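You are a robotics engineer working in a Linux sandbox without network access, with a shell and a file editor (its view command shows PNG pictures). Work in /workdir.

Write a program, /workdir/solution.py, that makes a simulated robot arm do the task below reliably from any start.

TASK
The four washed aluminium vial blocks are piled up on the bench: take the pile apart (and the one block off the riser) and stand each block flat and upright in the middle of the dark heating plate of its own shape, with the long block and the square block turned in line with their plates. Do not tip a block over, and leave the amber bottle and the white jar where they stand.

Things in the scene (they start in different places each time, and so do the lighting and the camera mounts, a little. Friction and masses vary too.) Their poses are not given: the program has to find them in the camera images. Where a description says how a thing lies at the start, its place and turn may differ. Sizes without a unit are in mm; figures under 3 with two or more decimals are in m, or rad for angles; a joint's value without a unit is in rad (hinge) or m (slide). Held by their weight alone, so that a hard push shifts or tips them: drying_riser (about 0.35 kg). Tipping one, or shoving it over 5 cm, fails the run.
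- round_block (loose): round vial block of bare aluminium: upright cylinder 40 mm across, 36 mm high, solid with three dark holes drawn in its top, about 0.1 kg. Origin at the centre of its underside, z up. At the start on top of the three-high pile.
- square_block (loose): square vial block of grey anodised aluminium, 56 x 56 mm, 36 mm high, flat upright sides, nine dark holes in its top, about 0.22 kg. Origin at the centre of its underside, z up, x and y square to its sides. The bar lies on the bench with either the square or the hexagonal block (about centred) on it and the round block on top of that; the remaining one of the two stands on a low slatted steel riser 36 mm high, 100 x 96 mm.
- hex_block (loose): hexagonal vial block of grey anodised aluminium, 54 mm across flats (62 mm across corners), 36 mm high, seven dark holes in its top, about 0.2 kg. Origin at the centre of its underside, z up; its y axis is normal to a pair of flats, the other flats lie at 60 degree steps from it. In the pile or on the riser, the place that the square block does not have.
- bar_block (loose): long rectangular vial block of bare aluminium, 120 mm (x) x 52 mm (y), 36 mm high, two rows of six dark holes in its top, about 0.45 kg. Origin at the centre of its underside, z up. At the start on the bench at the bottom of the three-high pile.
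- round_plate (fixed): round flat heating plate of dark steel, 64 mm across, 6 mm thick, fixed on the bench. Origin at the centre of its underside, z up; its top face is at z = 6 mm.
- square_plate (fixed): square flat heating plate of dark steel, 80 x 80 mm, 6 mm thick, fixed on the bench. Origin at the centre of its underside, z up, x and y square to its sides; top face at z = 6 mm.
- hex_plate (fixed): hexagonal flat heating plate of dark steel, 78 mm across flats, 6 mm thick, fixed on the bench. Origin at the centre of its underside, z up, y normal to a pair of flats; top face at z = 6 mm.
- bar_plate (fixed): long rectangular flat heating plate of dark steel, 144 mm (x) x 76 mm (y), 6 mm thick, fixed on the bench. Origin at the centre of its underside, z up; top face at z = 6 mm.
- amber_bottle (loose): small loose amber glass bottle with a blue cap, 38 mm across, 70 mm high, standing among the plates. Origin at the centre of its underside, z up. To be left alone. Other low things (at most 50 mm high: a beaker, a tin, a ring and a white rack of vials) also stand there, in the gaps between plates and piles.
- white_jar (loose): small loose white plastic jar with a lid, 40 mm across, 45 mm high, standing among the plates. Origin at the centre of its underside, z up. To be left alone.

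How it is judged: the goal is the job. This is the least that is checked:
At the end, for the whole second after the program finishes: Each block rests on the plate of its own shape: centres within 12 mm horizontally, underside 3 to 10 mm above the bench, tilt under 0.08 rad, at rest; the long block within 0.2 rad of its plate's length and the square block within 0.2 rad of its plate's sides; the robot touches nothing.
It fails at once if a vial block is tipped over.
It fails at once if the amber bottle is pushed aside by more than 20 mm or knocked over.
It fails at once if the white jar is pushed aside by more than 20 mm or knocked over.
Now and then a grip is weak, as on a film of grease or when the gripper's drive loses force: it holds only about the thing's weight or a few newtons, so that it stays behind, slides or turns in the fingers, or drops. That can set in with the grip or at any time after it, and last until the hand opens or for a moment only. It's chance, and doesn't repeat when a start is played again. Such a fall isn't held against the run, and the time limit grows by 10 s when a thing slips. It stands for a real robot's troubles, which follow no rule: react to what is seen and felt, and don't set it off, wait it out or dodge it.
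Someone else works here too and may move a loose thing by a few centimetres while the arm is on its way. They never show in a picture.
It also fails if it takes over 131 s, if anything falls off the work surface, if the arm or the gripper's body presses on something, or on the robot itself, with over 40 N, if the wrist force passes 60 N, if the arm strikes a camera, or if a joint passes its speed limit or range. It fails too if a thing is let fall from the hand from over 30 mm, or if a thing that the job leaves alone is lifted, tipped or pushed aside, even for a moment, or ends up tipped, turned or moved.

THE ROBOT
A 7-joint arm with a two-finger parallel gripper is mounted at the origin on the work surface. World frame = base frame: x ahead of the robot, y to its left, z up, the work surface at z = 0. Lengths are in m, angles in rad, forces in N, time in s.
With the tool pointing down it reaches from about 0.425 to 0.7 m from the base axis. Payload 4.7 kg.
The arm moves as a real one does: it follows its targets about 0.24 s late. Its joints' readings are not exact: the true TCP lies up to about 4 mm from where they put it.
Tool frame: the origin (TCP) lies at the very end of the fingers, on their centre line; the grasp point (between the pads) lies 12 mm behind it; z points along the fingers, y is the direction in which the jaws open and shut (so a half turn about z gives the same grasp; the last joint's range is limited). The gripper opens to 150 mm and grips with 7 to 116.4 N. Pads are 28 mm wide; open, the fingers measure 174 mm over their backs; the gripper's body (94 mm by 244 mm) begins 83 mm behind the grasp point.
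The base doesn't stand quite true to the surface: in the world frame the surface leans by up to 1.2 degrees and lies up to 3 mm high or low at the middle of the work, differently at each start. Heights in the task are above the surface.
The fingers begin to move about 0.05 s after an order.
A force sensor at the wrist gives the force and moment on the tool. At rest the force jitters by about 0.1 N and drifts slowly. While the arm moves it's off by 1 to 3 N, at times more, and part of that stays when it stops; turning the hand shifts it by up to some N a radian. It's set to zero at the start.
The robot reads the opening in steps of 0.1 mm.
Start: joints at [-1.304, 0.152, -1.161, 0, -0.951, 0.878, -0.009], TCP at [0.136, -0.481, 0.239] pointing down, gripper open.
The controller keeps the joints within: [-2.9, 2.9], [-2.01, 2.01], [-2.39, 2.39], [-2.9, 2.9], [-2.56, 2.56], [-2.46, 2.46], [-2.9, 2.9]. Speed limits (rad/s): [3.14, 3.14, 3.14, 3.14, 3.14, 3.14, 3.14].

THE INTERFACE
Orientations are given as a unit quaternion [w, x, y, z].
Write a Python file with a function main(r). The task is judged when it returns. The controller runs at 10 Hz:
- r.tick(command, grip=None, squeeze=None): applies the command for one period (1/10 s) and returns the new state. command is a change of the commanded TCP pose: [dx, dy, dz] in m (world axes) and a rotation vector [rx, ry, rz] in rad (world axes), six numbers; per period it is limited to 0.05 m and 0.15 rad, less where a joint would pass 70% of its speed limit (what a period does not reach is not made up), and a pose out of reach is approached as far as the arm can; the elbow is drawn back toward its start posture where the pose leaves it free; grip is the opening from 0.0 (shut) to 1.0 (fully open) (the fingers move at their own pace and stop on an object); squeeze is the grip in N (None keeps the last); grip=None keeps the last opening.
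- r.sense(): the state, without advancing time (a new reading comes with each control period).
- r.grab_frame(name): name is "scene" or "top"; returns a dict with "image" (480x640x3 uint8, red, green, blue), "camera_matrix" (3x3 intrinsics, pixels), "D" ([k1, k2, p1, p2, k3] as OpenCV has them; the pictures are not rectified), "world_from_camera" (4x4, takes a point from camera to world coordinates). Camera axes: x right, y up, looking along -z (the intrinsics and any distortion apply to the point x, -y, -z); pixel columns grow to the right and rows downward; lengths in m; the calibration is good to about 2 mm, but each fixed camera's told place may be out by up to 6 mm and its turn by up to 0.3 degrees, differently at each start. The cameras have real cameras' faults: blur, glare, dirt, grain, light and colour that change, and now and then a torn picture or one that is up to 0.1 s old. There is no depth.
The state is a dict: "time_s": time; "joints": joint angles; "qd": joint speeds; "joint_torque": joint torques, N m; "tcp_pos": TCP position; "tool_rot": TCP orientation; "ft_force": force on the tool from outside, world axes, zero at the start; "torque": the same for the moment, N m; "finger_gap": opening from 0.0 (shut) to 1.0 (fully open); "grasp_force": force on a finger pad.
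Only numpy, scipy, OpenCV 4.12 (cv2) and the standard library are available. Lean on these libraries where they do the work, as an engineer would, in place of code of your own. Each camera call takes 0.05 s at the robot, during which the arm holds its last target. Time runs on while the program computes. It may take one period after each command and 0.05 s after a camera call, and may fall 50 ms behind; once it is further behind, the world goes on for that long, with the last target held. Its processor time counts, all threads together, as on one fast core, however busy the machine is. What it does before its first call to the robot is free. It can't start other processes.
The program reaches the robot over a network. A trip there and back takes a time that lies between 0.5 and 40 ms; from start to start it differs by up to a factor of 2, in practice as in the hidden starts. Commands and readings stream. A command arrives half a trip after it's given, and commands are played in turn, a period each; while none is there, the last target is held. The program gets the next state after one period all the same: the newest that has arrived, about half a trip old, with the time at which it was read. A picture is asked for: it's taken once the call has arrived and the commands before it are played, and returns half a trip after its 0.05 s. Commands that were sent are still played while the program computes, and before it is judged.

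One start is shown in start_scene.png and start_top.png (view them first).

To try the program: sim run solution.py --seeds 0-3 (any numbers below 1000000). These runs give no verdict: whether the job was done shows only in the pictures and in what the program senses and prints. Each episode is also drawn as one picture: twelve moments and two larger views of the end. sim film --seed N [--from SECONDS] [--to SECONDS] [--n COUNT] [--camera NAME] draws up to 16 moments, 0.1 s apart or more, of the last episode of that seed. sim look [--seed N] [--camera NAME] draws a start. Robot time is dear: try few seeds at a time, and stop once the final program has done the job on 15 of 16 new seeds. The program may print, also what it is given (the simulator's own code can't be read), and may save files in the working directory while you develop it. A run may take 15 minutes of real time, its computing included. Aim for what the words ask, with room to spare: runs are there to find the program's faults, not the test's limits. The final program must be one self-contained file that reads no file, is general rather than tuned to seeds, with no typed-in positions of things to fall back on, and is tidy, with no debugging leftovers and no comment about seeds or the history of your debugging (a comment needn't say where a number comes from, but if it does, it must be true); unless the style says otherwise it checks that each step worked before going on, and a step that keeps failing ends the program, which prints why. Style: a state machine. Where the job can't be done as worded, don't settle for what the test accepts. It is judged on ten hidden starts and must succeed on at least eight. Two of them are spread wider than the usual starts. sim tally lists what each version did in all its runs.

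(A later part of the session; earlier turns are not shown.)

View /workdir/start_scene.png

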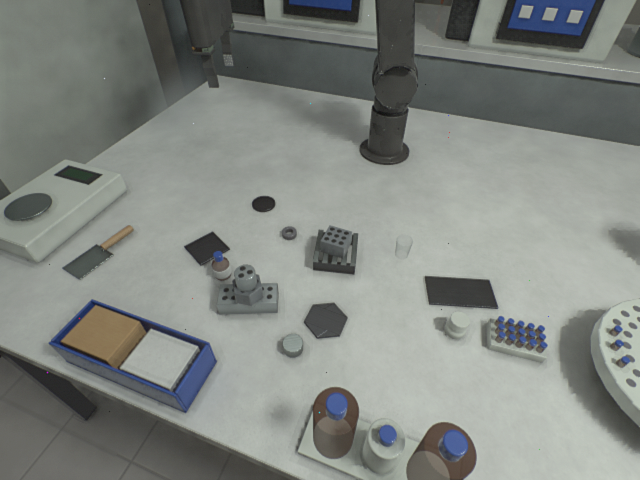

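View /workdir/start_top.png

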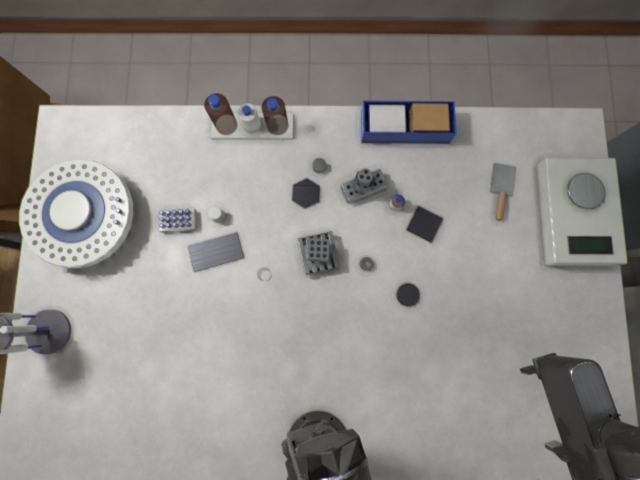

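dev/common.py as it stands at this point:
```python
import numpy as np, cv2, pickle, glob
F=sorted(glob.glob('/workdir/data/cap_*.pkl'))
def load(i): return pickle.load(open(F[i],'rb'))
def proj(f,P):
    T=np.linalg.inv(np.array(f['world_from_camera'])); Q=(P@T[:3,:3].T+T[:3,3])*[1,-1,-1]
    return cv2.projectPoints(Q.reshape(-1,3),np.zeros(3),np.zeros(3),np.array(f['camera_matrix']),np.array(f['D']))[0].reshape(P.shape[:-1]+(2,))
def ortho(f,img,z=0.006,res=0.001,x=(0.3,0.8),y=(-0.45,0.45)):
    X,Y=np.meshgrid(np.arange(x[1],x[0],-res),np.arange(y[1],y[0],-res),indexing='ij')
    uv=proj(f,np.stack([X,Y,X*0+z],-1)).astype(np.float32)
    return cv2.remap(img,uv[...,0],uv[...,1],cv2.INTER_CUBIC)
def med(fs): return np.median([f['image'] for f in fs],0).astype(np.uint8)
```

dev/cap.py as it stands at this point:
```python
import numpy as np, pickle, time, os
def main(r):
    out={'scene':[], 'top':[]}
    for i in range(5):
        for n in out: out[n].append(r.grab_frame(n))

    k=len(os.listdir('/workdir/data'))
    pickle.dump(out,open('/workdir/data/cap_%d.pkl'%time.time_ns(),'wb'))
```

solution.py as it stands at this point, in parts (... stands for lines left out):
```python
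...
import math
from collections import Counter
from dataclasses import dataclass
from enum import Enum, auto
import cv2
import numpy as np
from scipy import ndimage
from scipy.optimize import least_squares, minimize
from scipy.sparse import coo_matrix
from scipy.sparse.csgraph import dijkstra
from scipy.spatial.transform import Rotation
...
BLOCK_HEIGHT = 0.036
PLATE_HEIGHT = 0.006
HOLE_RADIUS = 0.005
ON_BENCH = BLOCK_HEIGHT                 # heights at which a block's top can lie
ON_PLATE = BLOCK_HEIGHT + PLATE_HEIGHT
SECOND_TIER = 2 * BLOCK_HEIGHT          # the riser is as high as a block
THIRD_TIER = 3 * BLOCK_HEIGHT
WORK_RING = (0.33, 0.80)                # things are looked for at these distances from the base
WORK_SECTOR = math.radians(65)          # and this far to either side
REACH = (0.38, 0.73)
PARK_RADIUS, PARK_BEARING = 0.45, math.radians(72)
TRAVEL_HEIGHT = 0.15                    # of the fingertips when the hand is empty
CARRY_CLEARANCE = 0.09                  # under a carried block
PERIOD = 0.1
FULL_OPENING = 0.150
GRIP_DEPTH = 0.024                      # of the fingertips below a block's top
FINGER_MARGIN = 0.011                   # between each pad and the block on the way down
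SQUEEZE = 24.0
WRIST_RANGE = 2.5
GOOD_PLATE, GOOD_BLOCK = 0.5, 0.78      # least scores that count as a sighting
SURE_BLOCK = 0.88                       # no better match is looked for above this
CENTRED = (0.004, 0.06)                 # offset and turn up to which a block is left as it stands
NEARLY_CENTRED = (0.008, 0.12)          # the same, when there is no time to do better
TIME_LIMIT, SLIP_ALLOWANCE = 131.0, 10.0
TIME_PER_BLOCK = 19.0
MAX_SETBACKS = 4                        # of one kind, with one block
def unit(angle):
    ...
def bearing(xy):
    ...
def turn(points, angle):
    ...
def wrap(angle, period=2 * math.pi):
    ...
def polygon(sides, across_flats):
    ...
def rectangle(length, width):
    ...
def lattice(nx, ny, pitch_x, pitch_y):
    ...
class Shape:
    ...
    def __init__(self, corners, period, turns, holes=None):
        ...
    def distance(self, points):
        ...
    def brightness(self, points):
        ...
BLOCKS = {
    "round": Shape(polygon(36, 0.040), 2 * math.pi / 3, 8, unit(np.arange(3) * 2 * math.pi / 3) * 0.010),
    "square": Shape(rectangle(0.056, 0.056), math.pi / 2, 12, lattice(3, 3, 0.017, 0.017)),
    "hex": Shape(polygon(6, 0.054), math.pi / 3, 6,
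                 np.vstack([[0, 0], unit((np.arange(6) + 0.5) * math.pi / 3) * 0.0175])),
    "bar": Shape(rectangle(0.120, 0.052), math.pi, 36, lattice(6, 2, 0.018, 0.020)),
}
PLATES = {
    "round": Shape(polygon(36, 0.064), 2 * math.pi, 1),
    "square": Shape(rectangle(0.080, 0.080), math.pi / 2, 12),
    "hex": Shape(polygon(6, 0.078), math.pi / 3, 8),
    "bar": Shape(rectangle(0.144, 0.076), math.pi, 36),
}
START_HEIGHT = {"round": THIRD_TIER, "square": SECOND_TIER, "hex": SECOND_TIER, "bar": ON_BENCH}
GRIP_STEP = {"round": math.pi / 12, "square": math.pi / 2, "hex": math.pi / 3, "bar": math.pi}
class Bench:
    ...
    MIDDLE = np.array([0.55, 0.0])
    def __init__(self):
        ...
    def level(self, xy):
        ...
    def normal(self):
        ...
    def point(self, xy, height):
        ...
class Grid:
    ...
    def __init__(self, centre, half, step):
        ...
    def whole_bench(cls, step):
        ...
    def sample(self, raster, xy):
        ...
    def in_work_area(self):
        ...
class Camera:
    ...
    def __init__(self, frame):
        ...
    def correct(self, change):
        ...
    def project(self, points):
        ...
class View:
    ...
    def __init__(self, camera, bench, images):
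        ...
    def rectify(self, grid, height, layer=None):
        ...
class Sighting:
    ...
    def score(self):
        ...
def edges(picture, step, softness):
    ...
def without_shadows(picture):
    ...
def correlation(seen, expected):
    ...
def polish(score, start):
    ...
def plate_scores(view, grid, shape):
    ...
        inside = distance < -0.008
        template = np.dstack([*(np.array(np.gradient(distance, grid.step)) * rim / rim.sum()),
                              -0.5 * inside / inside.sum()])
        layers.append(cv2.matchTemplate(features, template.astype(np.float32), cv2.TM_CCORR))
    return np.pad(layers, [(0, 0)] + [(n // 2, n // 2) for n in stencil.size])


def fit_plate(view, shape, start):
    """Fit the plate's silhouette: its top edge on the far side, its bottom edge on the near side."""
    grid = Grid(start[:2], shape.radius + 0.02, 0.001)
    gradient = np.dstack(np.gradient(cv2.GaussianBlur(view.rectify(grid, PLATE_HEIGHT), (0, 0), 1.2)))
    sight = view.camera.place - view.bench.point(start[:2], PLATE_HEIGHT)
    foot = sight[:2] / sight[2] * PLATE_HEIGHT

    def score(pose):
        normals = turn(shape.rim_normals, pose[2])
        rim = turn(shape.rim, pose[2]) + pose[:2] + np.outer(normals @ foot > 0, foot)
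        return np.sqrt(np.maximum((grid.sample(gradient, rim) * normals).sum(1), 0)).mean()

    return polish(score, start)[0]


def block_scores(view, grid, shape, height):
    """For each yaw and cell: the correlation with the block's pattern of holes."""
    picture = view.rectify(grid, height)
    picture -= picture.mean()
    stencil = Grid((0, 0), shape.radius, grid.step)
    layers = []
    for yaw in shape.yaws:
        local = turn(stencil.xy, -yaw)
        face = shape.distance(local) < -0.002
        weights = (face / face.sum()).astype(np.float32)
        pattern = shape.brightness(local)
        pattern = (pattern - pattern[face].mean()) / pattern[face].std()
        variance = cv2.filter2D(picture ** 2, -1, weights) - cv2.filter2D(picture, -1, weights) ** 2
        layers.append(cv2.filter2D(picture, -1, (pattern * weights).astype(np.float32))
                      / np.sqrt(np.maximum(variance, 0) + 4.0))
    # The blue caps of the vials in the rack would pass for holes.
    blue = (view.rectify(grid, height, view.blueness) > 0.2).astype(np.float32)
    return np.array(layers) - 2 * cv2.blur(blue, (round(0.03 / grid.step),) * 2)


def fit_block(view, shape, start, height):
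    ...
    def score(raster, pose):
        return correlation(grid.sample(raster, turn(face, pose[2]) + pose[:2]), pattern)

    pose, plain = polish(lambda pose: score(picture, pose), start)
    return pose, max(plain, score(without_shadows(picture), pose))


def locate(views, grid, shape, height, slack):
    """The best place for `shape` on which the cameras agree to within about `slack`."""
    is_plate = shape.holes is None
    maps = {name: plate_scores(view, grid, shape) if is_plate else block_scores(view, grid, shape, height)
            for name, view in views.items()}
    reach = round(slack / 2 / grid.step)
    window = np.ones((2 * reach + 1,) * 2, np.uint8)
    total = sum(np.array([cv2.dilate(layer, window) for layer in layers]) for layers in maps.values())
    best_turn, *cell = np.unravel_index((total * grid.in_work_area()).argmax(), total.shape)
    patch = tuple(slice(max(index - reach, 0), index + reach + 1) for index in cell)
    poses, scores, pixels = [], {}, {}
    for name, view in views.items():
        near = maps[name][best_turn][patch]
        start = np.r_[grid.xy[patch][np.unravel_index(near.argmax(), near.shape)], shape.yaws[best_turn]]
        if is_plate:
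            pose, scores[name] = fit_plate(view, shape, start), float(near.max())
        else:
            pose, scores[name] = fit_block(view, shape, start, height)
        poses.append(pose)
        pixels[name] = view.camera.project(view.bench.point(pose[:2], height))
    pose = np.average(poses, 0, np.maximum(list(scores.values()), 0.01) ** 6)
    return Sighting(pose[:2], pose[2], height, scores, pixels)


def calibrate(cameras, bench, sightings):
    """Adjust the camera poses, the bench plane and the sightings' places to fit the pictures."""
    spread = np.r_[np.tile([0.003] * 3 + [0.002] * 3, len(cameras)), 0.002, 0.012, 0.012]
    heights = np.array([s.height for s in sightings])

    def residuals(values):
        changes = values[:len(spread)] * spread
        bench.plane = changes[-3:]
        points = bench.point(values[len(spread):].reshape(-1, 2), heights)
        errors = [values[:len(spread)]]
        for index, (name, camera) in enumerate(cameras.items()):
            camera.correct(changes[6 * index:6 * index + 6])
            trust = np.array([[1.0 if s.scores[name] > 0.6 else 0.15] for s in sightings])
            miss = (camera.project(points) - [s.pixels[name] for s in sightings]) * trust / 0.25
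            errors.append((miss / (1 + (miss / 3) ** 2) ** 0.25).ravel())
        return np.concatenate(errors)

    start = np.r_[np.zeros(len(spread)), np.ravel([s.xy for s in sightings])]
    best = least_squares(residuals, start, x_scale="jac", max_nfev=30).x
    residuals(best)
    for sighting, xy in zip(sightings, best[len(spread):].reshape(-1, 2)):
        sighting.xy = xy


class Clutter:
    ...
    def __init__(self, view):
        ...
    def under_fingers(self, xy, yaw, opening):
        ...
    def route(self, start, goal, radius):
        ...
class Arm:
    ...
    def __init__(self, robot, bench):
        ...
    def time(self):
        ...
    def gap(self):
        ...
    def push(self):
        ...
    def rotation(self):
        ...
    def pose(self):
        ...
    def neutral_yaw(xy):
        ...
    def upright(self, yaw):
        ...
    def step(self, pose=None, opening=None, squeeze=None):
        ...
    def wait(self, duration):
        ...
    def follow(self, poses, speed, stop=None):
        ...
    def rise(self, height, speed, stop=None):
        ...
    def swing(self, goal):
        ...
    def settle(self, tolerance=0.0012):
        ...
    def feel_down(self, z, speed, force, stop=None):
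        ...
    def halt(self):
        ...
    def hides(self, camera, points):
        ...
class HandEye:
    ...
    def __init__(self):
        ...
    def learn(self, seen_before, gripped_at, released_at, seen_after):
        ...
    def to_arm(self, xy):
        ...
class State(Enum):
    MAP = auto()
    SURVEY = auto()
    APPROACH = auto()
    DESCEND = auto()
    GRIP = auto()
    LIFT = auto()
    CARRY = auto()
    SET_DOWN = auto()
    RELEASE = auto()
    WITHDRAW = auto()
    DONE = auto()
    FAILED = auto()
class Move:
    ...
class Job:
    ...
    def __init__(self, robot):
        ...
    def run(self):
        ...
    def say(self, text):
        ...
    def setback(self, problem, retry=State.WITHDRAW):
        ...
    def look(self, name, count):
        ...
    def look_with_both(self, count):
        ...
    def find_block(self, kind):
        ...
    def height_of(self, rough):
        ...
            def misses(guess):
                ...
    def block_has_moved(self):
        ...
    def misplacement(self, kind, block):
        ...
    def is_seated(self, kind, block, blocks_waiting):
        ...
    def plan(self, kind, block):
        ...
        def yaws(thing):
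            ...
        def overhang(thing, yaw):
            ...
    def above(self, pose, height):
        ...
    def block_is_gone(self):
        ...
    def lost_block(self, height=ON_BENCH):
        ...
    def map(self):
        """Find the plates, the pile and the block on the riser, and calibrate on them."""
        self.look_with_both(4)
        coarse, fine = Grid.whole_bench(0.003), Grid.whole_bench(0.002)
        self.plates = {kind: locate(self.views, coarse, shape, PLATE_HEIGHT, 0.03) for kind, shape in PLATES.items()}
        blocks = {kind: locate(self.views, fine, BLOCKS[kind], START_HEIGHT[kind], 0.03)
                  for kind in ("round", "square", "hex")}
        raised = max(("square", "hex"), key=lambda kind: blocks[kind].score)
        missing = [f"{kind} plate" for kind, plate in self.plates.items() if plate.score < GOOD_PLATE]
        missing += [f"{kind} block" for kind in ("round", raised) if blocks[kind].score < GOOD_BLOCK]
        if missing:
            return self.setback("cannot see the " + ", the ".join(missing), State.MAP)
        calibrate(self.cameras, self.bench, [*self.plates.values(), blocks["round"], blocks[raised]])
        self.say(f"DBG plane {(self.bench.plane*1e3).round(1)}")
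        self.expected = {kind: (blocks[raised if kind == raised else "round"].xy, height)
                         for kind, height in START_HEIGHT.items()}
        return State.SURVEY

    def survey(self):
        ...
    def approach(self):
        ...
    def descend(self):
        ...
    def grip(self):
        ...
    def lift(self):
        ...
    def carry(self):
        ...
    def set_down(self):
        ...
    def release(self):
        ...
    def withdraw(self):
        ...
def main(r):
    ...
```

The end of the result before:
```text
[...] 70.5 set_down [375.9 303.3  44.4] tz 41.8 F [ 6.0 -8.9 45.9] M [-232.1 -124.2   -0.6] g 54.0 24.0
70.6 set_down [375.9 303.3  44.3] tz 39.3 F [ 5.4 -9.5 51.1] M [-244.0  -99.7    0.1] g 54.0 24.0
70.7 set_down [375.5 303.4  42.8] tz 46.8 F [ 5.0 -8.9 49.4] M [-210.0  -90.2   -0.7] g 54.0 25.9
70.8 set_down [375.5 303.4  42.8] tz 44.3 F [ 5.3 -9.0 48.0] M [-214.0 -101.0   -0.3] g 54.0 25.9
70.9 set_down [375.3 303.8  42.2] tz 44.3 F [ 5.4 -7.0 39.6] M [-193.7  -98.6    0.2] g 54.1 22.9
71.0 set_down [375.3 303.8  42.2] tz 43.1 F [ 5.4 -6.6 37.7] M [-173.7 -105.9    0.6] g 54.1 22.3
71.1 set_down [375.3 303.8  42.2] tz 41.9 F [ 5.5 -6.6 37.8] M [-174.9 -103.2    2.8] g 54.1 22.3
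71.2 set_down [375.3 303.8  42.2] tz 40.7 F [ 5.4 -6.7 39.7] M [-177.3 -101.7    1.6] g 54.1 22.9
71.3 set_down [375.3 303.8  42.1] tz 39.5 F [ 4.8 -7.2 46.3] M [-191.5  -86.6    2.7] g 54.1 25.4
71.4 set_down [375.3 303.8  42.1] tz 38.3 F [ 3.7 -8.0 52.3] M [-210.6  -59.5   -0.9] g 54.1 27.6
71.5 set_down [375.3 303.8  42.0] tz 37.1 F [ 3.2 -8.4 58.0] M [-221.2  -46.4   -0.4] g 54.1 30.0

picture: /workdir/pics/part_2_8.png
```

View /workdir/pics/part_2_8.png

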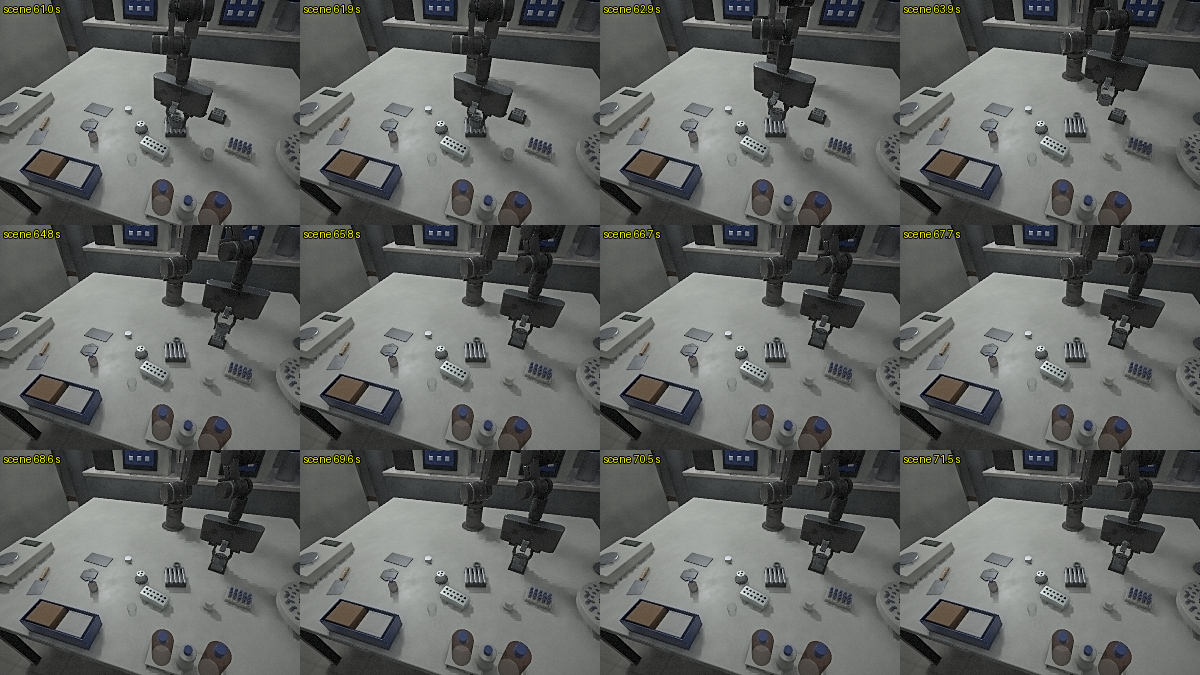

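```bash
cd /workdir; cat > dev/l2c.py <<'E'
import pickle,glob,cv2,os
for p in sorted(glob.glob('/workdir/logs/*.pkl')):
    o='/workdir/data/cap_9%s'%os.path.basename(p)
    if os.path.exists(o): continue
    L,F=pickle.load(open(p,'rb')); d={'scene':[],'top':[]}
    for st,n,s,f in F[:8]: f['image']=cv2.imdecode(f['image'],1); d[n].append(f)
    pickle.dump(d,open(o,'wb'))
E
python3 dev/l2c.py; cd dev; python3 - <<'E'
from common import *
d=pickle.load(open('/workdir/data/cap_9440000437.pkl','rb'))
cv2.imwrite('/workdir/pics/z.png',np.vstack([ortho(d[n][0],med(d[n]),res=.0008,x=(.25,.78),y=(-.5,.5)) for n in d])[...,::-1])
import sys; sys.path.insert(0,'..'); import solution as S
b=S.Bench(); views={n:S.View(S.Camera(d[n][0]),b,[f['image'] for f in d[n]]) for n in d}
for k,sh in S.PLATES.items():
    f=S.locate(views,S.Grid.whole_bench(.003),sh,.006,.03); print(k,f.xy,f.scores)
E
```

View /workdir/pics/z.png

```text
round [ 0.56688276 -0.05363395] {'scene': 0.7041333913803101, 'top': 0.9437043070793152}
square [0.38073486 0.30267759] {'scene': 0.9132761359214783, 'top': 0.9076200127601624}
hex [0.37829468 0.30273278] {'scene': 0.5814788341522217, 'top': 0.6541860699653625}
bar [ 0.48815316 -0.33070185] {'scene': 0.6220390200614929, 'top': 0.9039856195449829}
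```

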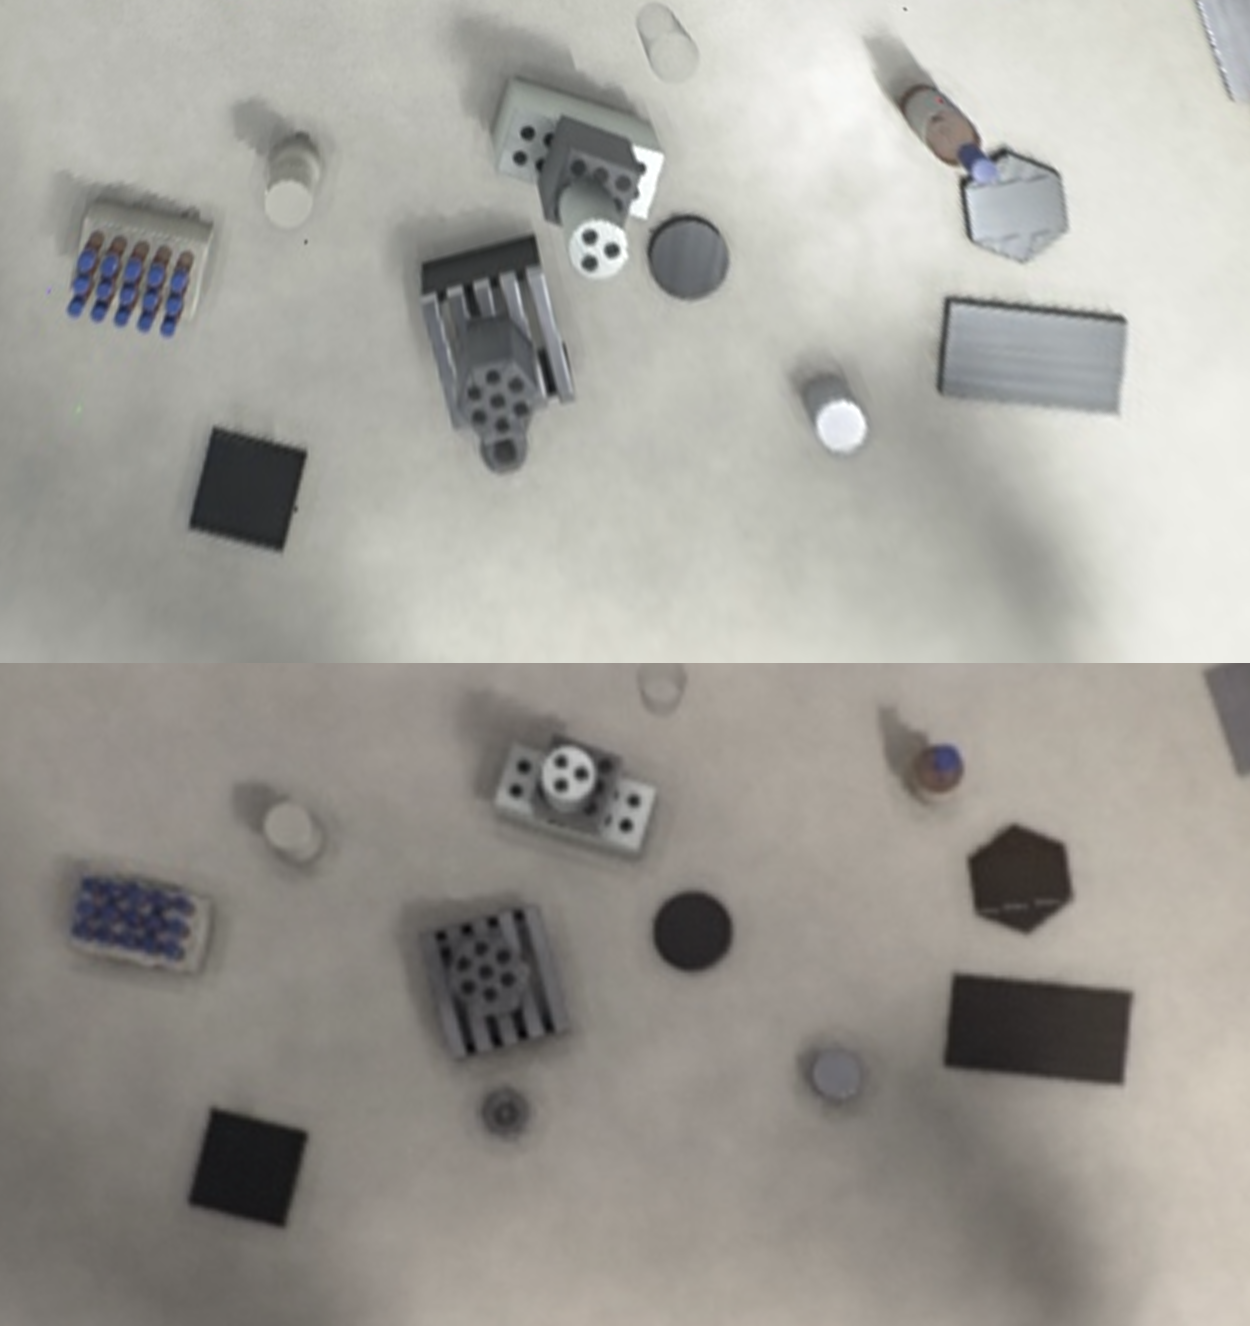

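```bash
cd /workdir; cat > dev/ed.py <<'E'
s=open('/workdir/solution.py').read()
def rep(a,b,n=1):
    global s
    assert s.count(a)==n,(s.count(a),a); s=s.replace(a,b)
def between(a,b,new):
    global s
    i=s.index(a); j=s.index(b,i); s=s[:i]+new+s[j:]
def save(): open('/workdir/solution.py','w').write(s)
E
cd dev; python3 - <<'E'
from ed import *
between("def fit_plate","def block_scores",'''def fit_plate(view, shape, start):
    """Fit the plate's silhouette: its top edge on the far side, its bottom edge on the near side.

    Gives the pose and a score: the share of the outline that has an edge running along it,
    less what speaks against a plain face.
    """
    grid = Grid(start[:2], shape.radius + 0.02, 0.001)
    picture = view.rectify(grid, PLATE_HEIGHT)
    gradient = np.dstack(np.gradient(cv2.GaussianBlur(picture, (0, 0), 1.2)))
    sight = view.camera.place - view.bench.point(start[:2], PLATE_HEIGHT)
    foot = sight[:2] / sight[2] * PLATE_HEIGHT

    def along_rim(raster, pose):
        normals = turn(shape.rim_normals, pose[2])
        rim = turn(shape.rim, pose[2]) + pose[:2] + np.outer(normals @ foot > 0, foot)
        vectors = grid.sample(raster, rim)
        return np.maximum((vectors * normals).sum(1), 0), np.linalg.norm(vectors, axis=1) + 1e-6

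    pose, _ = polish(lambda pose: np.sqrt(along_rim(gradient, pose)[0]).mean(), start)
    slopes = edges(cv2.GaussianBlur(picture, (0, 0), 1.2), grid.step, 10.0).astype(np.float32)
    outward, strength = along_rim(slopes, pose)
    middle = turn(shape.face[shape.distance(shape.face) < -0.01], pose[2]) + pose[:2]
    texture = (grid.sample(slopes, middle) ** 2).sum(1).mean()
    return pose, float(np.mean(strength * (outward / strength) ** 12) - 0.4 * texture)


''')
between("def locate(","def calibrate",'''def candidates(views, grid, shape, height, slack, count):
    """The likeliest places for `shape` on which the cameras agree to within about `slack`."""
    is_plate = shape.holes is None
    maps = {name: plate_scores(view, grid, shape) if is_plate else block_scores(view, grid, shape, height)
            for name, view in views.items()}
    reach = round(slack / 2 / grid.step)
    window = np.ones((2 * reach + 1,) * 2, np.uint8)
    spread = np.array([[cv2.dilate(layer, window) for layer in layers] for layers in maps.values()])
    total = (spread.sum(0) + 2 * spread.max(0)) * grid.in_work_area()
    for _ in range(count):
        best_turn, *cell = np.unravel_index(total.argmax(), total.shape)
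        patch = tuple(slice(max(index - reach, 0), index + reach + 1) for index in cell)
        poses, scores, pixels = [], {}, {}
        for name, view in views.items():
            near = maps[name][best_turn][patch]
            start = np.r_[grid.xy[patch][np.unravel_index(near.argmax(), near.shape)], shape.yaws[best_turn]]
            pose, scores[name] = fit_plate(view, shape, start) if is_plate else fit_block(view, shape, start, height)
            poses.append(pose)
            pixels[name] = view.camera.project(view.bench.point(pose[:2], height))
        pose = np.average(poses, 0, np.maximum(list(scores.values()), 0.01) ** 6)
        yield Sighting(pose[:2], pose[2], height, scores, pixels)
        total[:, np.linalg.norm(grid.xy - pose[:2], axis=-1) < 0.06] = 0


def locate(views, grid, shape, height, slack):
    return next(candidates(views, grid, shape, height, slack, 1))


def find_plates(views, taken):
    """Give each plate its best place, the surest first, and no two things the same place."""
    grid = Grid.whole_bench(0.003)
    options = [(kind, found) for kind, shape in PLATES.items()
               for found in candidates(views, grid, shape, PLATE_HEIGHT, 0.03, 3)]
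    plates, taken = {}, list(taken)
    for kind, found in sorted(options, key=lambda option: -option[1].score):
        is_free = all(np.linalg.norm(found.xy - xy) > 0.065 for xy in taken)
        if kind not in plates and is_free and found.score > GOOD_PLATE:
            plates[kind] = found
            taken.append(found.xy)
    return plates


''')
between("        coarse, fine = Grid","        if missing:",'''        grid = Grid.whole_bench(0.002)
        blocks = {kind: locate(self.views, grid, BLOCKS[kind], START_HEIGHT[kind], 0.03)
                  for kind in ("round", "square", "hex")}
        raised = max(("square", "hex"), key=lambda kind: blocks[kind].score)
        self.plates = find_plates(self.views, [blocks["round"].xy, blocks[raised].xy])
        missing = [f"{kind} plate" for kind in PLATES if kind not in self.plates]
        missing += [f"{kind} block" for kind in ("round", raised) if blocks[kind].score < GOOD_BLOCK]
''')
save()
E
cd ..; sim run dev/cap.py --seeds 100-131 | grep -c ran
cat > dev/t2.py <<'E'
from common import *
import sys,time; sys.path.insert(0,'..'); import solution as S
from multiprocessing import Pool
def one(i):
    d=load(i); b=S.Bench(); t=time.process_time()
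    views={n:S.View(S.Camera(d[n][0]),b,[f['image'] for f in d[n][:4]]) for n in ('scene','top')}
    s='%2d '%i
    for k,sh in S.PLATES.items():
        c=sorted(S.candidates(views,S.Grid.whole_bench(.003),sh,.006,.03,3),key=lambda f:-f.score)
        s+='| %.2f %.2f (%.2f)'%(*c[0].scores.values(),c[1].score)
    bl={}
    for k in ('round','square','hex'):
        c=list(S.candidates(views,S.Grid.whole_bench(.002),S.BLOCKS[k],S.START_HEIGHT[k],.03,2)); bl[k]=c[0]
        s+='|| %.2f %.2f (%.2f)'%(*c[0].scores.values(),c[1].score)
    t=time.process_time()-t
    ra=max(('square','hex'),key=lambda k:bl[k].score)
    pl=S.find_plates(views,[bl['round'].xy,bl[ra].xy]); A=[*pl.values(),bl['round'],bl[ra]]
    cams={n:v.camera for n,v in views.items()}; S.calibrate(cams,b,A)
    e=max(np.linalg.norm(c.project(b.point(a.xy,a.height))-a.pixels[n]) for a in A for n,c in cams.items())
    im=ortho(d['top'][0],med(d['top']),res=.003,x=(.2,.8),y=(-.57,.57))
    for k,p in pl.items():
        q=S.turn(S.PLATES[k].rim,p.yaw)+p.xy; cv2.polylines(im,[(np.c_[.57-q[:,1],.8-q[:,0]]/.003).round().astype(np.int32)],True,(255,0,0))
    cv2.putText(im,str(i),(5,195),0,.5,(255,0,0),1)
    return s+' n%d res %.2f t %.1f'%(len(pl),e,t),im
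if __name__=='__main__':
    R=Pool(4).map(one,range(int(sys.argv[1]),len(F)))
    for s,_ in R: print(s)
    ims=[i for _,i in R]; ims+=[ims[0]*0]*(-len(ims)%5)
    rows=[np.hstack(ims[k:k+5]) for k in range(0,len(ims),5)]
    cv2.imwrite('/workdir/pics/a.png',np.vstack(rows[:7])[...,::-1])
    if rows[7:]: cv2.imwrite('/workdir/pics/b.png',np.vstack(rows[7:])[...,::-1])
E
cd dev; OMP_NUM_THREADS=1 OPENBLAS_NUM_THREADS=1 python3 t2.py 0
```

```text
32
 0 | 0.90 0.95 (0.40)| 0.87 0.90 (0.67)| 0.82 0.83 (0.43)| 0.72 0.92 (0.48)|| 0.94 0.99 (0.80)|| 0.26 0.59 (0.47)|| 0.71 0.98 (0.59) n4 res 0.12 t 3.7
 1 | 0.86 0.94 (0.34)| 0.75 0.76 (0.61)| 0.79 0.86 (0.40)| 0.87 0.80 (0.41)|| 0.98 0.99 (0.75)|| 0.97 0.98 (0.52)|| 0.48 0.53 (0.59) n4 res 0.15 t 3.8
 2 | 0.87 0.95 (0.37)| 0.89 0.88 (0.63)| 0.82 0.84 (0.42)| 0.85 0.89 (0.47)|| 0.97 0.99 (0.82)|| 0.36 0.57 (0.58)|| 0.77 0.97 (0.57) n4 res 0.20 t 3.9
 3 | 0.97 0.82 (0.42)| 0.91 0.85 (0.62)| 0.87 0.82 (0.45)| 0.86 0.88 (0.47)|| 0.96 0.99 (0.78)|| 0.97 0.98 (0.44)|| 0.45 0.65 (0.50) n4 res 0.12 t 3.7
 4 | 0.95 0.79 (0.28)| 0.85 0.73 (0.63)| 0.86 0.73 (0.39)| 0.91 0.80 (0.46)|| 0.96 0.99 (0.76)|| 0.97 0.98 (0.48)|| 0.47 0.48 (0.53) n4 res 0.16 t 3.6
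 5 | 0.83 0.89 (0.39)| 0.78 0.88 (0.63)| 0.75 0.86 (0.42)| 0.75 0.88 (0.46)|| 0.98 0.99 (0.71)|| 0.95 0.97 (0.60)|| 0.51 0.71 (0.59) n4 res 0.19 t 3.7
 6 | 0.85 0.95 (0.41)| 0.87 0.85 (0.62)| 0.70 0.80 (0.41)| 0.83 0.87 (0.47)|| 0.99 0.99 (0.86)|| 0.34 0.53 (0.49)|| 0.96 0.97 (0.56) n4 res 0.12 t 3.7
 7 | 0.91 0.90 (0.38)| 0.91 0.87 (0.64)| 0.86 0.78 (0.42)| 0.83 0.87 (0.48)|| 0.98 0.99 (0.87)|| 0.27 0.51 (0.47)|| 0.97 0.98 (0.61) n4 res 0.22 t 3.6
 8 | 0.89 0.76 (0.39)| 0.82 0.77 (0.58)| 0.80 0.77 (0.36)| 0.84 0.81 (0.43)|| 0.97 0.99 (0.81)|| 0.77 0.98 (0.58)|| 0.36 0.68 (0.55) n4 res 0.15 t 3.5
 9 | 0.93 0.87 (0.37)| 0.86 0.75 (0.62)| 0.87 0.75 (0.40)| 0.89 0.81 (0.46)|| 0.97 0.98 (0.85)|| 0.39 0.44 (0.47)|| 0.97 0.97 (0.54) n4 res 0.19 t 3.8
10 | 0.86 0.94 (0.31)| 0.75 0.91 (0.64)| 0.80 0.89 (0.43)| 0.88 0.90 (0.48)|| 0.99 0.98 (0.83)|| 0.32 0.53 (0.51)|| 0.85 0.96 (0.51) n4 res 0.07 t 3.6
11 | 0.89 0.90 (0.40)| 0.87 0.86 (0.65)| 0.82 0.80 (0.42)| 0.74 0.90 (0.46)|| 0.98 0.99 (0.84)|| 0.98 0.98 (0.59)|| 0.49 0.43 (0.57) n4 res 0.15 t 3.6
12 | 0.94 0.95 (0.37)| 0.42 0.87 (0.63)| 0.80 0.82 (0.40)| 0.88 0.90 (0.69)|| 0.95 0.98 (0.85)|| 0.55 0.48 (0.48)|| 0.97 0.98 (0.50) n4 res 1.14 t 3.6
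13 | 0.96 0.82 (0.38)| 0.92 0.81 (0.64)| 0.90 0.81 (0.42)| 0.92 0.84 (0.49)|| 0.97 0.98 (0.76)|| 0.98 0.98 (0.51)|| 0.45 0.43 (0.47) n4 res 0.11 t 3.7
14 | 0.82 0.94 (0.37)| 0.76 0.85 (0.62)| 0.80 0.83 (0.42)| 0.80 0.88 (0.45)|| 0.94 0.99 (0.70)|| 0.97 0.96 (0.54)|| 0.29 0.74 (0.49) n4 res 0.06 t 3.8
15 | 0.94 0.93 (0.31)| 0.88 0.89 (0.67)| 0.82 0.77 (0.42)| 0.94 0.90 (0.47)|| 0.91 0.99 (0.69)|| 0.97 0.96 (0.48)|| 0.31 0.58 (0.48) n4 res 0.23 t 3.8
16 | 0.93 0.85 (0.39)| 0.90 0.85 (0.65)| 0.85 0.76 (0.42)| 0.89 0.80 (0.48)|| 0.98 0.99 (0.86)|| 0.45 0.51 (0.44)|| 0.94 0.90 (0.59) n4 res 0.13 t 3.5
17 | 0.95 0.94 (0.38)| 0.89 0.86 (0.62)| 0.84 0.81 (0.42)| 0.82 0.84 (0.47)|| 0.98 0.99 (0.78)|| 0.37 0.47 (0.56)|| 0.97 0.98 (0.56) n4 res 0.08 t 3.4
18 | 0.92 0.93 (0.38)| 0.89 0.87 (0.64)| 0.79 0.82 (0.40)| 0.85 0.92 (0.49)|| 0.97 0.99 (0.80)|| 0.89 0.98 (0.48)|| 0.37 0.58 (0.51) n4 res 0.17 t 3.3
19 | 0.91 0.80 (0.33)| 0.84 0.83 (0.67)| 0.85 0.80 (0.40)| 0.85 0.89 (0.46)|| 0.98 0.99 (0.83)|| 0.35 0.58 (0.47)|| 0.46 0.98 (0.58) n4 res 0.74 t 3.7
20 | 0.85 0.96 (0.39)| 0.79 0.81 (0.66)| 0.90 0.86 (0.40)| 0.89 0.92 (0.44)|| 0.99 0.99 (0.85)|| 0.98 0.98 (0.77)|| 0.45 0.53 (0.56) n4 res 0.12 t 3.6
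21 | 0.78 0.94 (0.36)| 0.93 0.84 (0.68)| 0.92 0.79 (0.43)| 0.94 0.92 (0.49)|| 0.93 0.98 (0.88)|| 0.42 0.49 (0.61)|| 0.96 0.98 (0.60) n4 res 0.15 t 3.3
22 | 0.97 0.81 (0.39)| 0.50 0.73 (0.65)| 0.91 0.78 (0.41)| 0.93 0.83 (0.71)|| 0.96 0.99 (0.86)|| 0.39 0.53 (0.49)|| 0.97 0.98 (0.62) n4 res 0.16 t 3.2
23 | 0.94 0.93 (0.31)| 0.89 0.88 (0.64)| 0.83 0.79 (0.41)| 0.93 0.79 (0.47)|| 0.98 0.98 (0.76)|| 0.98 0.96 (0.52)|| 0.46 0.51 (0.49) n4 res 0.10 t 3.7
24 | 0.90 0.95 (0.47)| 0.82 0.89 (0.63)| 0.74 0.83 (0.44)| 0.81 0.89 (0.46)|| 0.98 0.99 (0.83)|| 0.29 0.45 (0.50)|| 0.96 0.96 (0.62) n4 res 0.10 t 3.6
25 | 0.79 0.87 (0.34)| 0.84 0.84 (0.62)| 0.81 0.79 (0.41)| 0.85 0.87 (0.44)|| 0.91 0.99 (0.83)|| 0.98 0.98 (0.65)|| 0.50 0.46 (0.55) n4 res 0.11 t 3.3
26 | 0.95 0.96 (0.38)| 0.83 0.84 (0.62)| 0.84 0.85 (0.41)| 0.85 0.87 (0.46)|| 0.98 0.99 (0.84)|| 0.98 0.98 (0.59)|| 0.57 0.47 (0.55) n4 res 0.12 t 3.2
27 | 0.90 0.96 (0.36)| 0.54 0.89 (0.60)| 0.82 0.83 (0.43)| 0.86 0.84 (0.47)|| 0.98 0.99 (0.81)|| 0.97 0.98 (0.50)|| 0.39 0.54 (0.53) n4 res 0.29 t 3.7
28 | 0.95 0.96 (0.41)| 0.89 0.90 (0.67)| 0.82 0.86 (0.42)| 0.93 0.87 (0.49)|| 0.99 0.99 (0.72)|| 0.96 0.98 (0.58)|| 0.52 0.57 (0.53) n4 res 0.13 t 3.9
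29 | 0.92 0.93 (0.35)| 0.84 0.86 (0.61)| 0.87 0.84 (0.41)| 0.90 0.82 (0.45)|| 0.98 0.99 (0.87)|| 0.43 0.49 (0.46)|| 0.97 0.96 (0.53) n4 res 0.11 t 3.1
30 | 0.93 0.95 (0.38)| 0.92 0.86 (0.66)| 0.87 0.80 (0.44)| 0.92 0.84 (0.48)|| 0.96 0.99 (0.87)|| 0.33 0.40 (0.54)|| 0.96 0.98 (0.57) n4 res 0.15 t 3.2
31 | 0.92 0.95 (0.38)| 0.83 0.83 (0.66)| 0.69 0.78 (0.38)| 0.87 0.89 (0.51)|| 0.97 0.99 (0.87)|| 0.27 0.55 (0.42)|| 0.94 0.98 (0.58) n4 res 0.17 t 3.7
32 | 0.97 0.95 (0.34)| 0.89 0.87 (0.63)| 0.86 0.81 (0.42)| 0.92 0.51 (0.47)|| 0.97 0.99 (0.85)|| 0.97 0.98 (0.51)|| 0.56 0.47 (0.53) n4 res 0.11 t 3.6
33 | 0.93 0.92 (0.38)| 0.88 0.89 (0.64)| 0.88 0.88 (0.44)| 0.90 0.91 (0.46)|| 0.93 0.98 (0.68)|| 0.97 0.97 (0.43)|| 0.43 0.50 (0.48) n4 res 0.18 t 3.6
34 | 0.89 0.90 (0.32)| 0.88 0.81 (0.68)| 0.82 0.79 (0.38)| 0.89 0.90 (0.48)|| 0.88 0.98 (0.73)|| 0.87 0.99 (0.50)|| 0.38 0.57 (0.51) n4 res 0.14 t 3.7
35 | 0.85 0.92 (0.32)| 0.83 0.87 (0.63)| 0.82 0.81 (0.43)| 0.90 0.85 (0.47)|| 0.97 0.99 (0.80)|| 0.98 0.98 (0.56)|| 0.63 0.59 (0.54) n4 res 0.21 t 3.7
36 | 0.95 0.88 (0.38)| 0.89 0.86 (0.64)| 0.86 0.83 (0.43)| 0.91 0.90 (0.47)|| 0.90 0.99 (0.69)|| 0.98 0.98 (0.47)|| 0.50 0.43 (0.58) n4 res 0.15 t 3.7
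37 | 0.94 0.90 (0.35)| 0.88 0.80 (0.62)| 0.87 0.76 (0.42)| 0.91 0.82 (0.48)|| 0.96 0.99 (0.86)|| 0.34 0.43 (0.54)|| 0.98 0.98 (0.61) n4 res 0.17 t 3.7
38 | 0.82 0.93 (0.37)| 0.87 0.86 (0.63)| 0.82 0.82 (0.42)| 0.54 0.89 (0.49)|| 0.97 0.99 (0.69)|| 0.98 0.98 (0.53)|| 0.32 0.57 (0.54) n4 res 0.22 t 3.6
39 | 0.97 0.90 (0.39)| 0.91 0.82 (0.61)| 0.87 0.78 (0.42)| 0.88 0.84 (0.49)|| 0.98 0.99 (0.83)|| 0.48 0.45 (0.45)|| 0.98 0.89 (0.56) n4 res 0.08 t 3.7
40 | 0.93 0.97 (0.39)| 0.89 0.90 (0.67)| 0.87 0.84 (0.42)| 0.91 0.92 (0.48)|| 0.98 0.99 (0.73)|| 0.98 0.95 (0.61)|| 0.51 0.65 (0.52) n4 res 0.12 t 3.8
41 | 0.89 0.85 (0.41)| 0.86 0.85 (0.61)| 0.78 0.74 (0.42)| 0.76 0.87 (0.46)|| 0.91 0.98 (0.87)|| 0.46 0.31 (0.46)|| 0.98 0.97 (0.48) n4 res 0.10 t 3.7
42 | 0.89 0.98 (0.34)| 0.89 0.89 (0.64)| 0.82 0.87 (0.42)| 0.89 0.90 (0.47)|| 0.97 0.99 (0.83)|| 0.95 0.98 (0.51)|| 0.54 0.49 (0.55) n4 res 0.08 t 3.7
43 | 0.85 0.95 (0.40)| 0.89 0.89 (0.65)| 0.82 0.86 (0.41)| 0.71 0.92 (0.46)|| 0.98 0.99 (0.76)|| 0.97 0.99 (0.51)|| 0.41 0.59 (0.53) n4 res 0.10 t 3.8
44 | 0.93 0.83 (0.31)| 0.75 0.77 (0.61)| 0.81 0.77 (0.34)| 0.88 0.79 (0.69)|| 0.98 0.99 (0.81)|| 0.32 0.49 (0.43)|| 0.93 0.91 (0.60) n4 res 0.11 t 3.8
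45 | 0.95 0.88 (0.39)| 0.90 0.81 (0.65)| 0.83 0.77 (0.40)| 0.92 0.84 (0.48)|| 0.98 0.99 (0.83)|| 0.39 0.54 (0.53)|| 0.96 0.96 (0.52) n4 res 0.09 t 3.8
46 | 0.97 0.90 (0.39)| 0.91 0.84 (0.65)| 0.90 0.74 (0.42)| 0.84 0.83 (0.48)|| 0.96 0.99 (0.81)|| 0.25 0.75 (0.51)|| 0.96 0.92 (0.60) n4 res 0.20 t 3.7
47 | 0.97 0.84 (0.39)| 0.93 0.86 (0.65)| 0.87 0.80 (0.42)| 0.92 0.87 (0.48)|| 0.96 0.98 (0.76)|| 0.32 0.49 (0.44)|| 0.96 0.98 (0.63) n4 res 0.13 t 3.7
48 | 0.90 0.96 (0.36)| 0.87 0.90 (0.67)| 0.85 0.86 (0.42)| 0.92 0.91 (0.47)|| 0.96 0.95 (0.73)|| 0.24 0.46 (0.46)|| 0.94 0.84 (0.48) n4 res 0.09 t 3.9
49 | 0.94 0.94 (0.38)| 0.88 0.82 (0.64)| 0.85 0.89 (0.43)| 0.89 0.90 (0.46)|| 0.94 0.99 (0.87)|| 0.18 0.56 (0.45)|| 0.97 0.97 (0.55) n4 res 0.12 t 3.7
50 | 0.90 0.95 (0.38)| 0.91 0.84 (0.64)| 0.86 0.83 (0.43)| 0.93 0.83 (0.76)|| 0.97 0.99 (0.86)|| 0.52 0.38 (0.49)|| 0.98 0.97 (0.55) n4 res 0.13 t 3.8
51 | 0.94 0.94 (0.40)| 0.92 0.88 (0.68)| 0.87 0.85 (0.43)| 0.94 0.90 (0.51)|| 0.98 0.98 (0.78)|| 0.97 0.97 (0.74)|| 0.43 0.47 (0.51) n4 res 0.09 t 3.7
52 | 0.87 0.92 (0.36)| 0.73 0.87 (0.63)| 0.79 0.81 (0.40)| 0.75 0.90 (0.46)|| 0.98 0.99 (0.79)|| 0.50 0.46 (0.47)|| 0.67 0.98 (0.55) n4 res 0.19 t 3.9
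53 | 0.83 0.94 (0.41)| 0.77 0.83 (0.65)| 0.89 0.86 (0.41)| 0.80 0.90 (0.70)|| 0.98 0.99 (0.76)|| 0.81 0.98 (0.52)|| 0.32 0.60 (0.50) n4 res 0.17 t 3.6
54 | 0.95 0.84 (0.39)| 0.91 0.87 (0.65)| 0.81 0.60 (0.41)| 0.91 0.89 (0.48)|| 0.99 0.99 (0.77)|| 0.97 0.96 (0.60)|| 0.53 0.53 (0.50) n4 res 0.24 t 3.8
55 | 0.85 0.94 (0.34)| 0.89 0.84 (0.64)| 0.82 0.79 (0.41)| 0.85 0.89 (0.47)|| 0.97 0.99 (0.80)|| 0.42 0.33 (0.45)|| 0.80 0.98 (0.59) n4 res 0.08 t 3.7
56 | 0.86 0.94 (0.39)| 0.89 0.87 (0.63)| 0.81 0.83 (0.42)| 0.85 0.88 (0.47)|| 0.98 0.99 (0.82)|| 0.30 0.74 (0.56)|| 0.77 0.97 (0.57) n4 res 0.21 t 3.8
57 | 0.94 0.79 (0.30)| 0.84 0.73 (0.62)| 0.85 0.72 (0.38)| 0.90 0.79 (0.46)|| 0.95 0.99 (0.76)|| 0.97 0.98 (0.48)|| 0.47 0.47 (0.53) n4 res 0.17 t 3.7
58 | 0.84 0.89 (0.39)| 0.76 0.88 (0.63)| 0.76 0.86 (0.42)| 0.74 0.88 (0.46)|| 0.98 0.99 (0.71)|| 0.95 0.97 (0.61)|| 0.51 0.71 (0.59) n4 res 0.18 t 3.8
59 | 0.97 0.82 (0.41)| 0.91 0.85 (0.62)| 0.86 0.82 (0.44)| 0.84 0.88 (0.47)|| 0.96 0.99 (0.78)|| 0.97 0.98 (0.44)|| 0.44 0.65 (0.50) n4 res 0.11 t 3.8
60 | 0.85 0.93 (0.29)| 0.86 0.84 (0.61)| 0.69 0.79 (0.41)| 0.83 0.87 (0.47)|| 0.99 0.99 (0.86)|| 0.34 0.53 (0.49)|| 0.96 0.97 (0.56) n4 res 0.13 t 3.7
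61 | 0.93 0.87 (0.35)| 0.86 0.76 (0.61)| 0.87 0.76 (0.41)| 0.88 0.81 (0.46)|| 0.97 0.98 (0.85)|| 0.39 0.44 (0.46)|| 0.97 0.97 (0.54) n4 res 0.19 t 3.8
62 | 0.89 0.78 (0.38)| 0.82 0.76 (0.57)| 0.80 0.77 (0.34)| 0.83 0.80 (0.43)|| 0.97 0.99 (0.82)|| 0.77 0.98 (0.57)|| 0.36 0.68 (0.55) n4 res 0.17 t 3.6
63 | 0.89 0.91 (0.35)| 0.91 0.88 (0.64)| 0.85 0.78 (0.42)| 0.83 0.87 (0.47)|| 0.98 0.99 (0.87)|| 0.27 0.51 (0.47)|| 0.97 0.98 (0.61) n4 res 0.22 t 3.7
```

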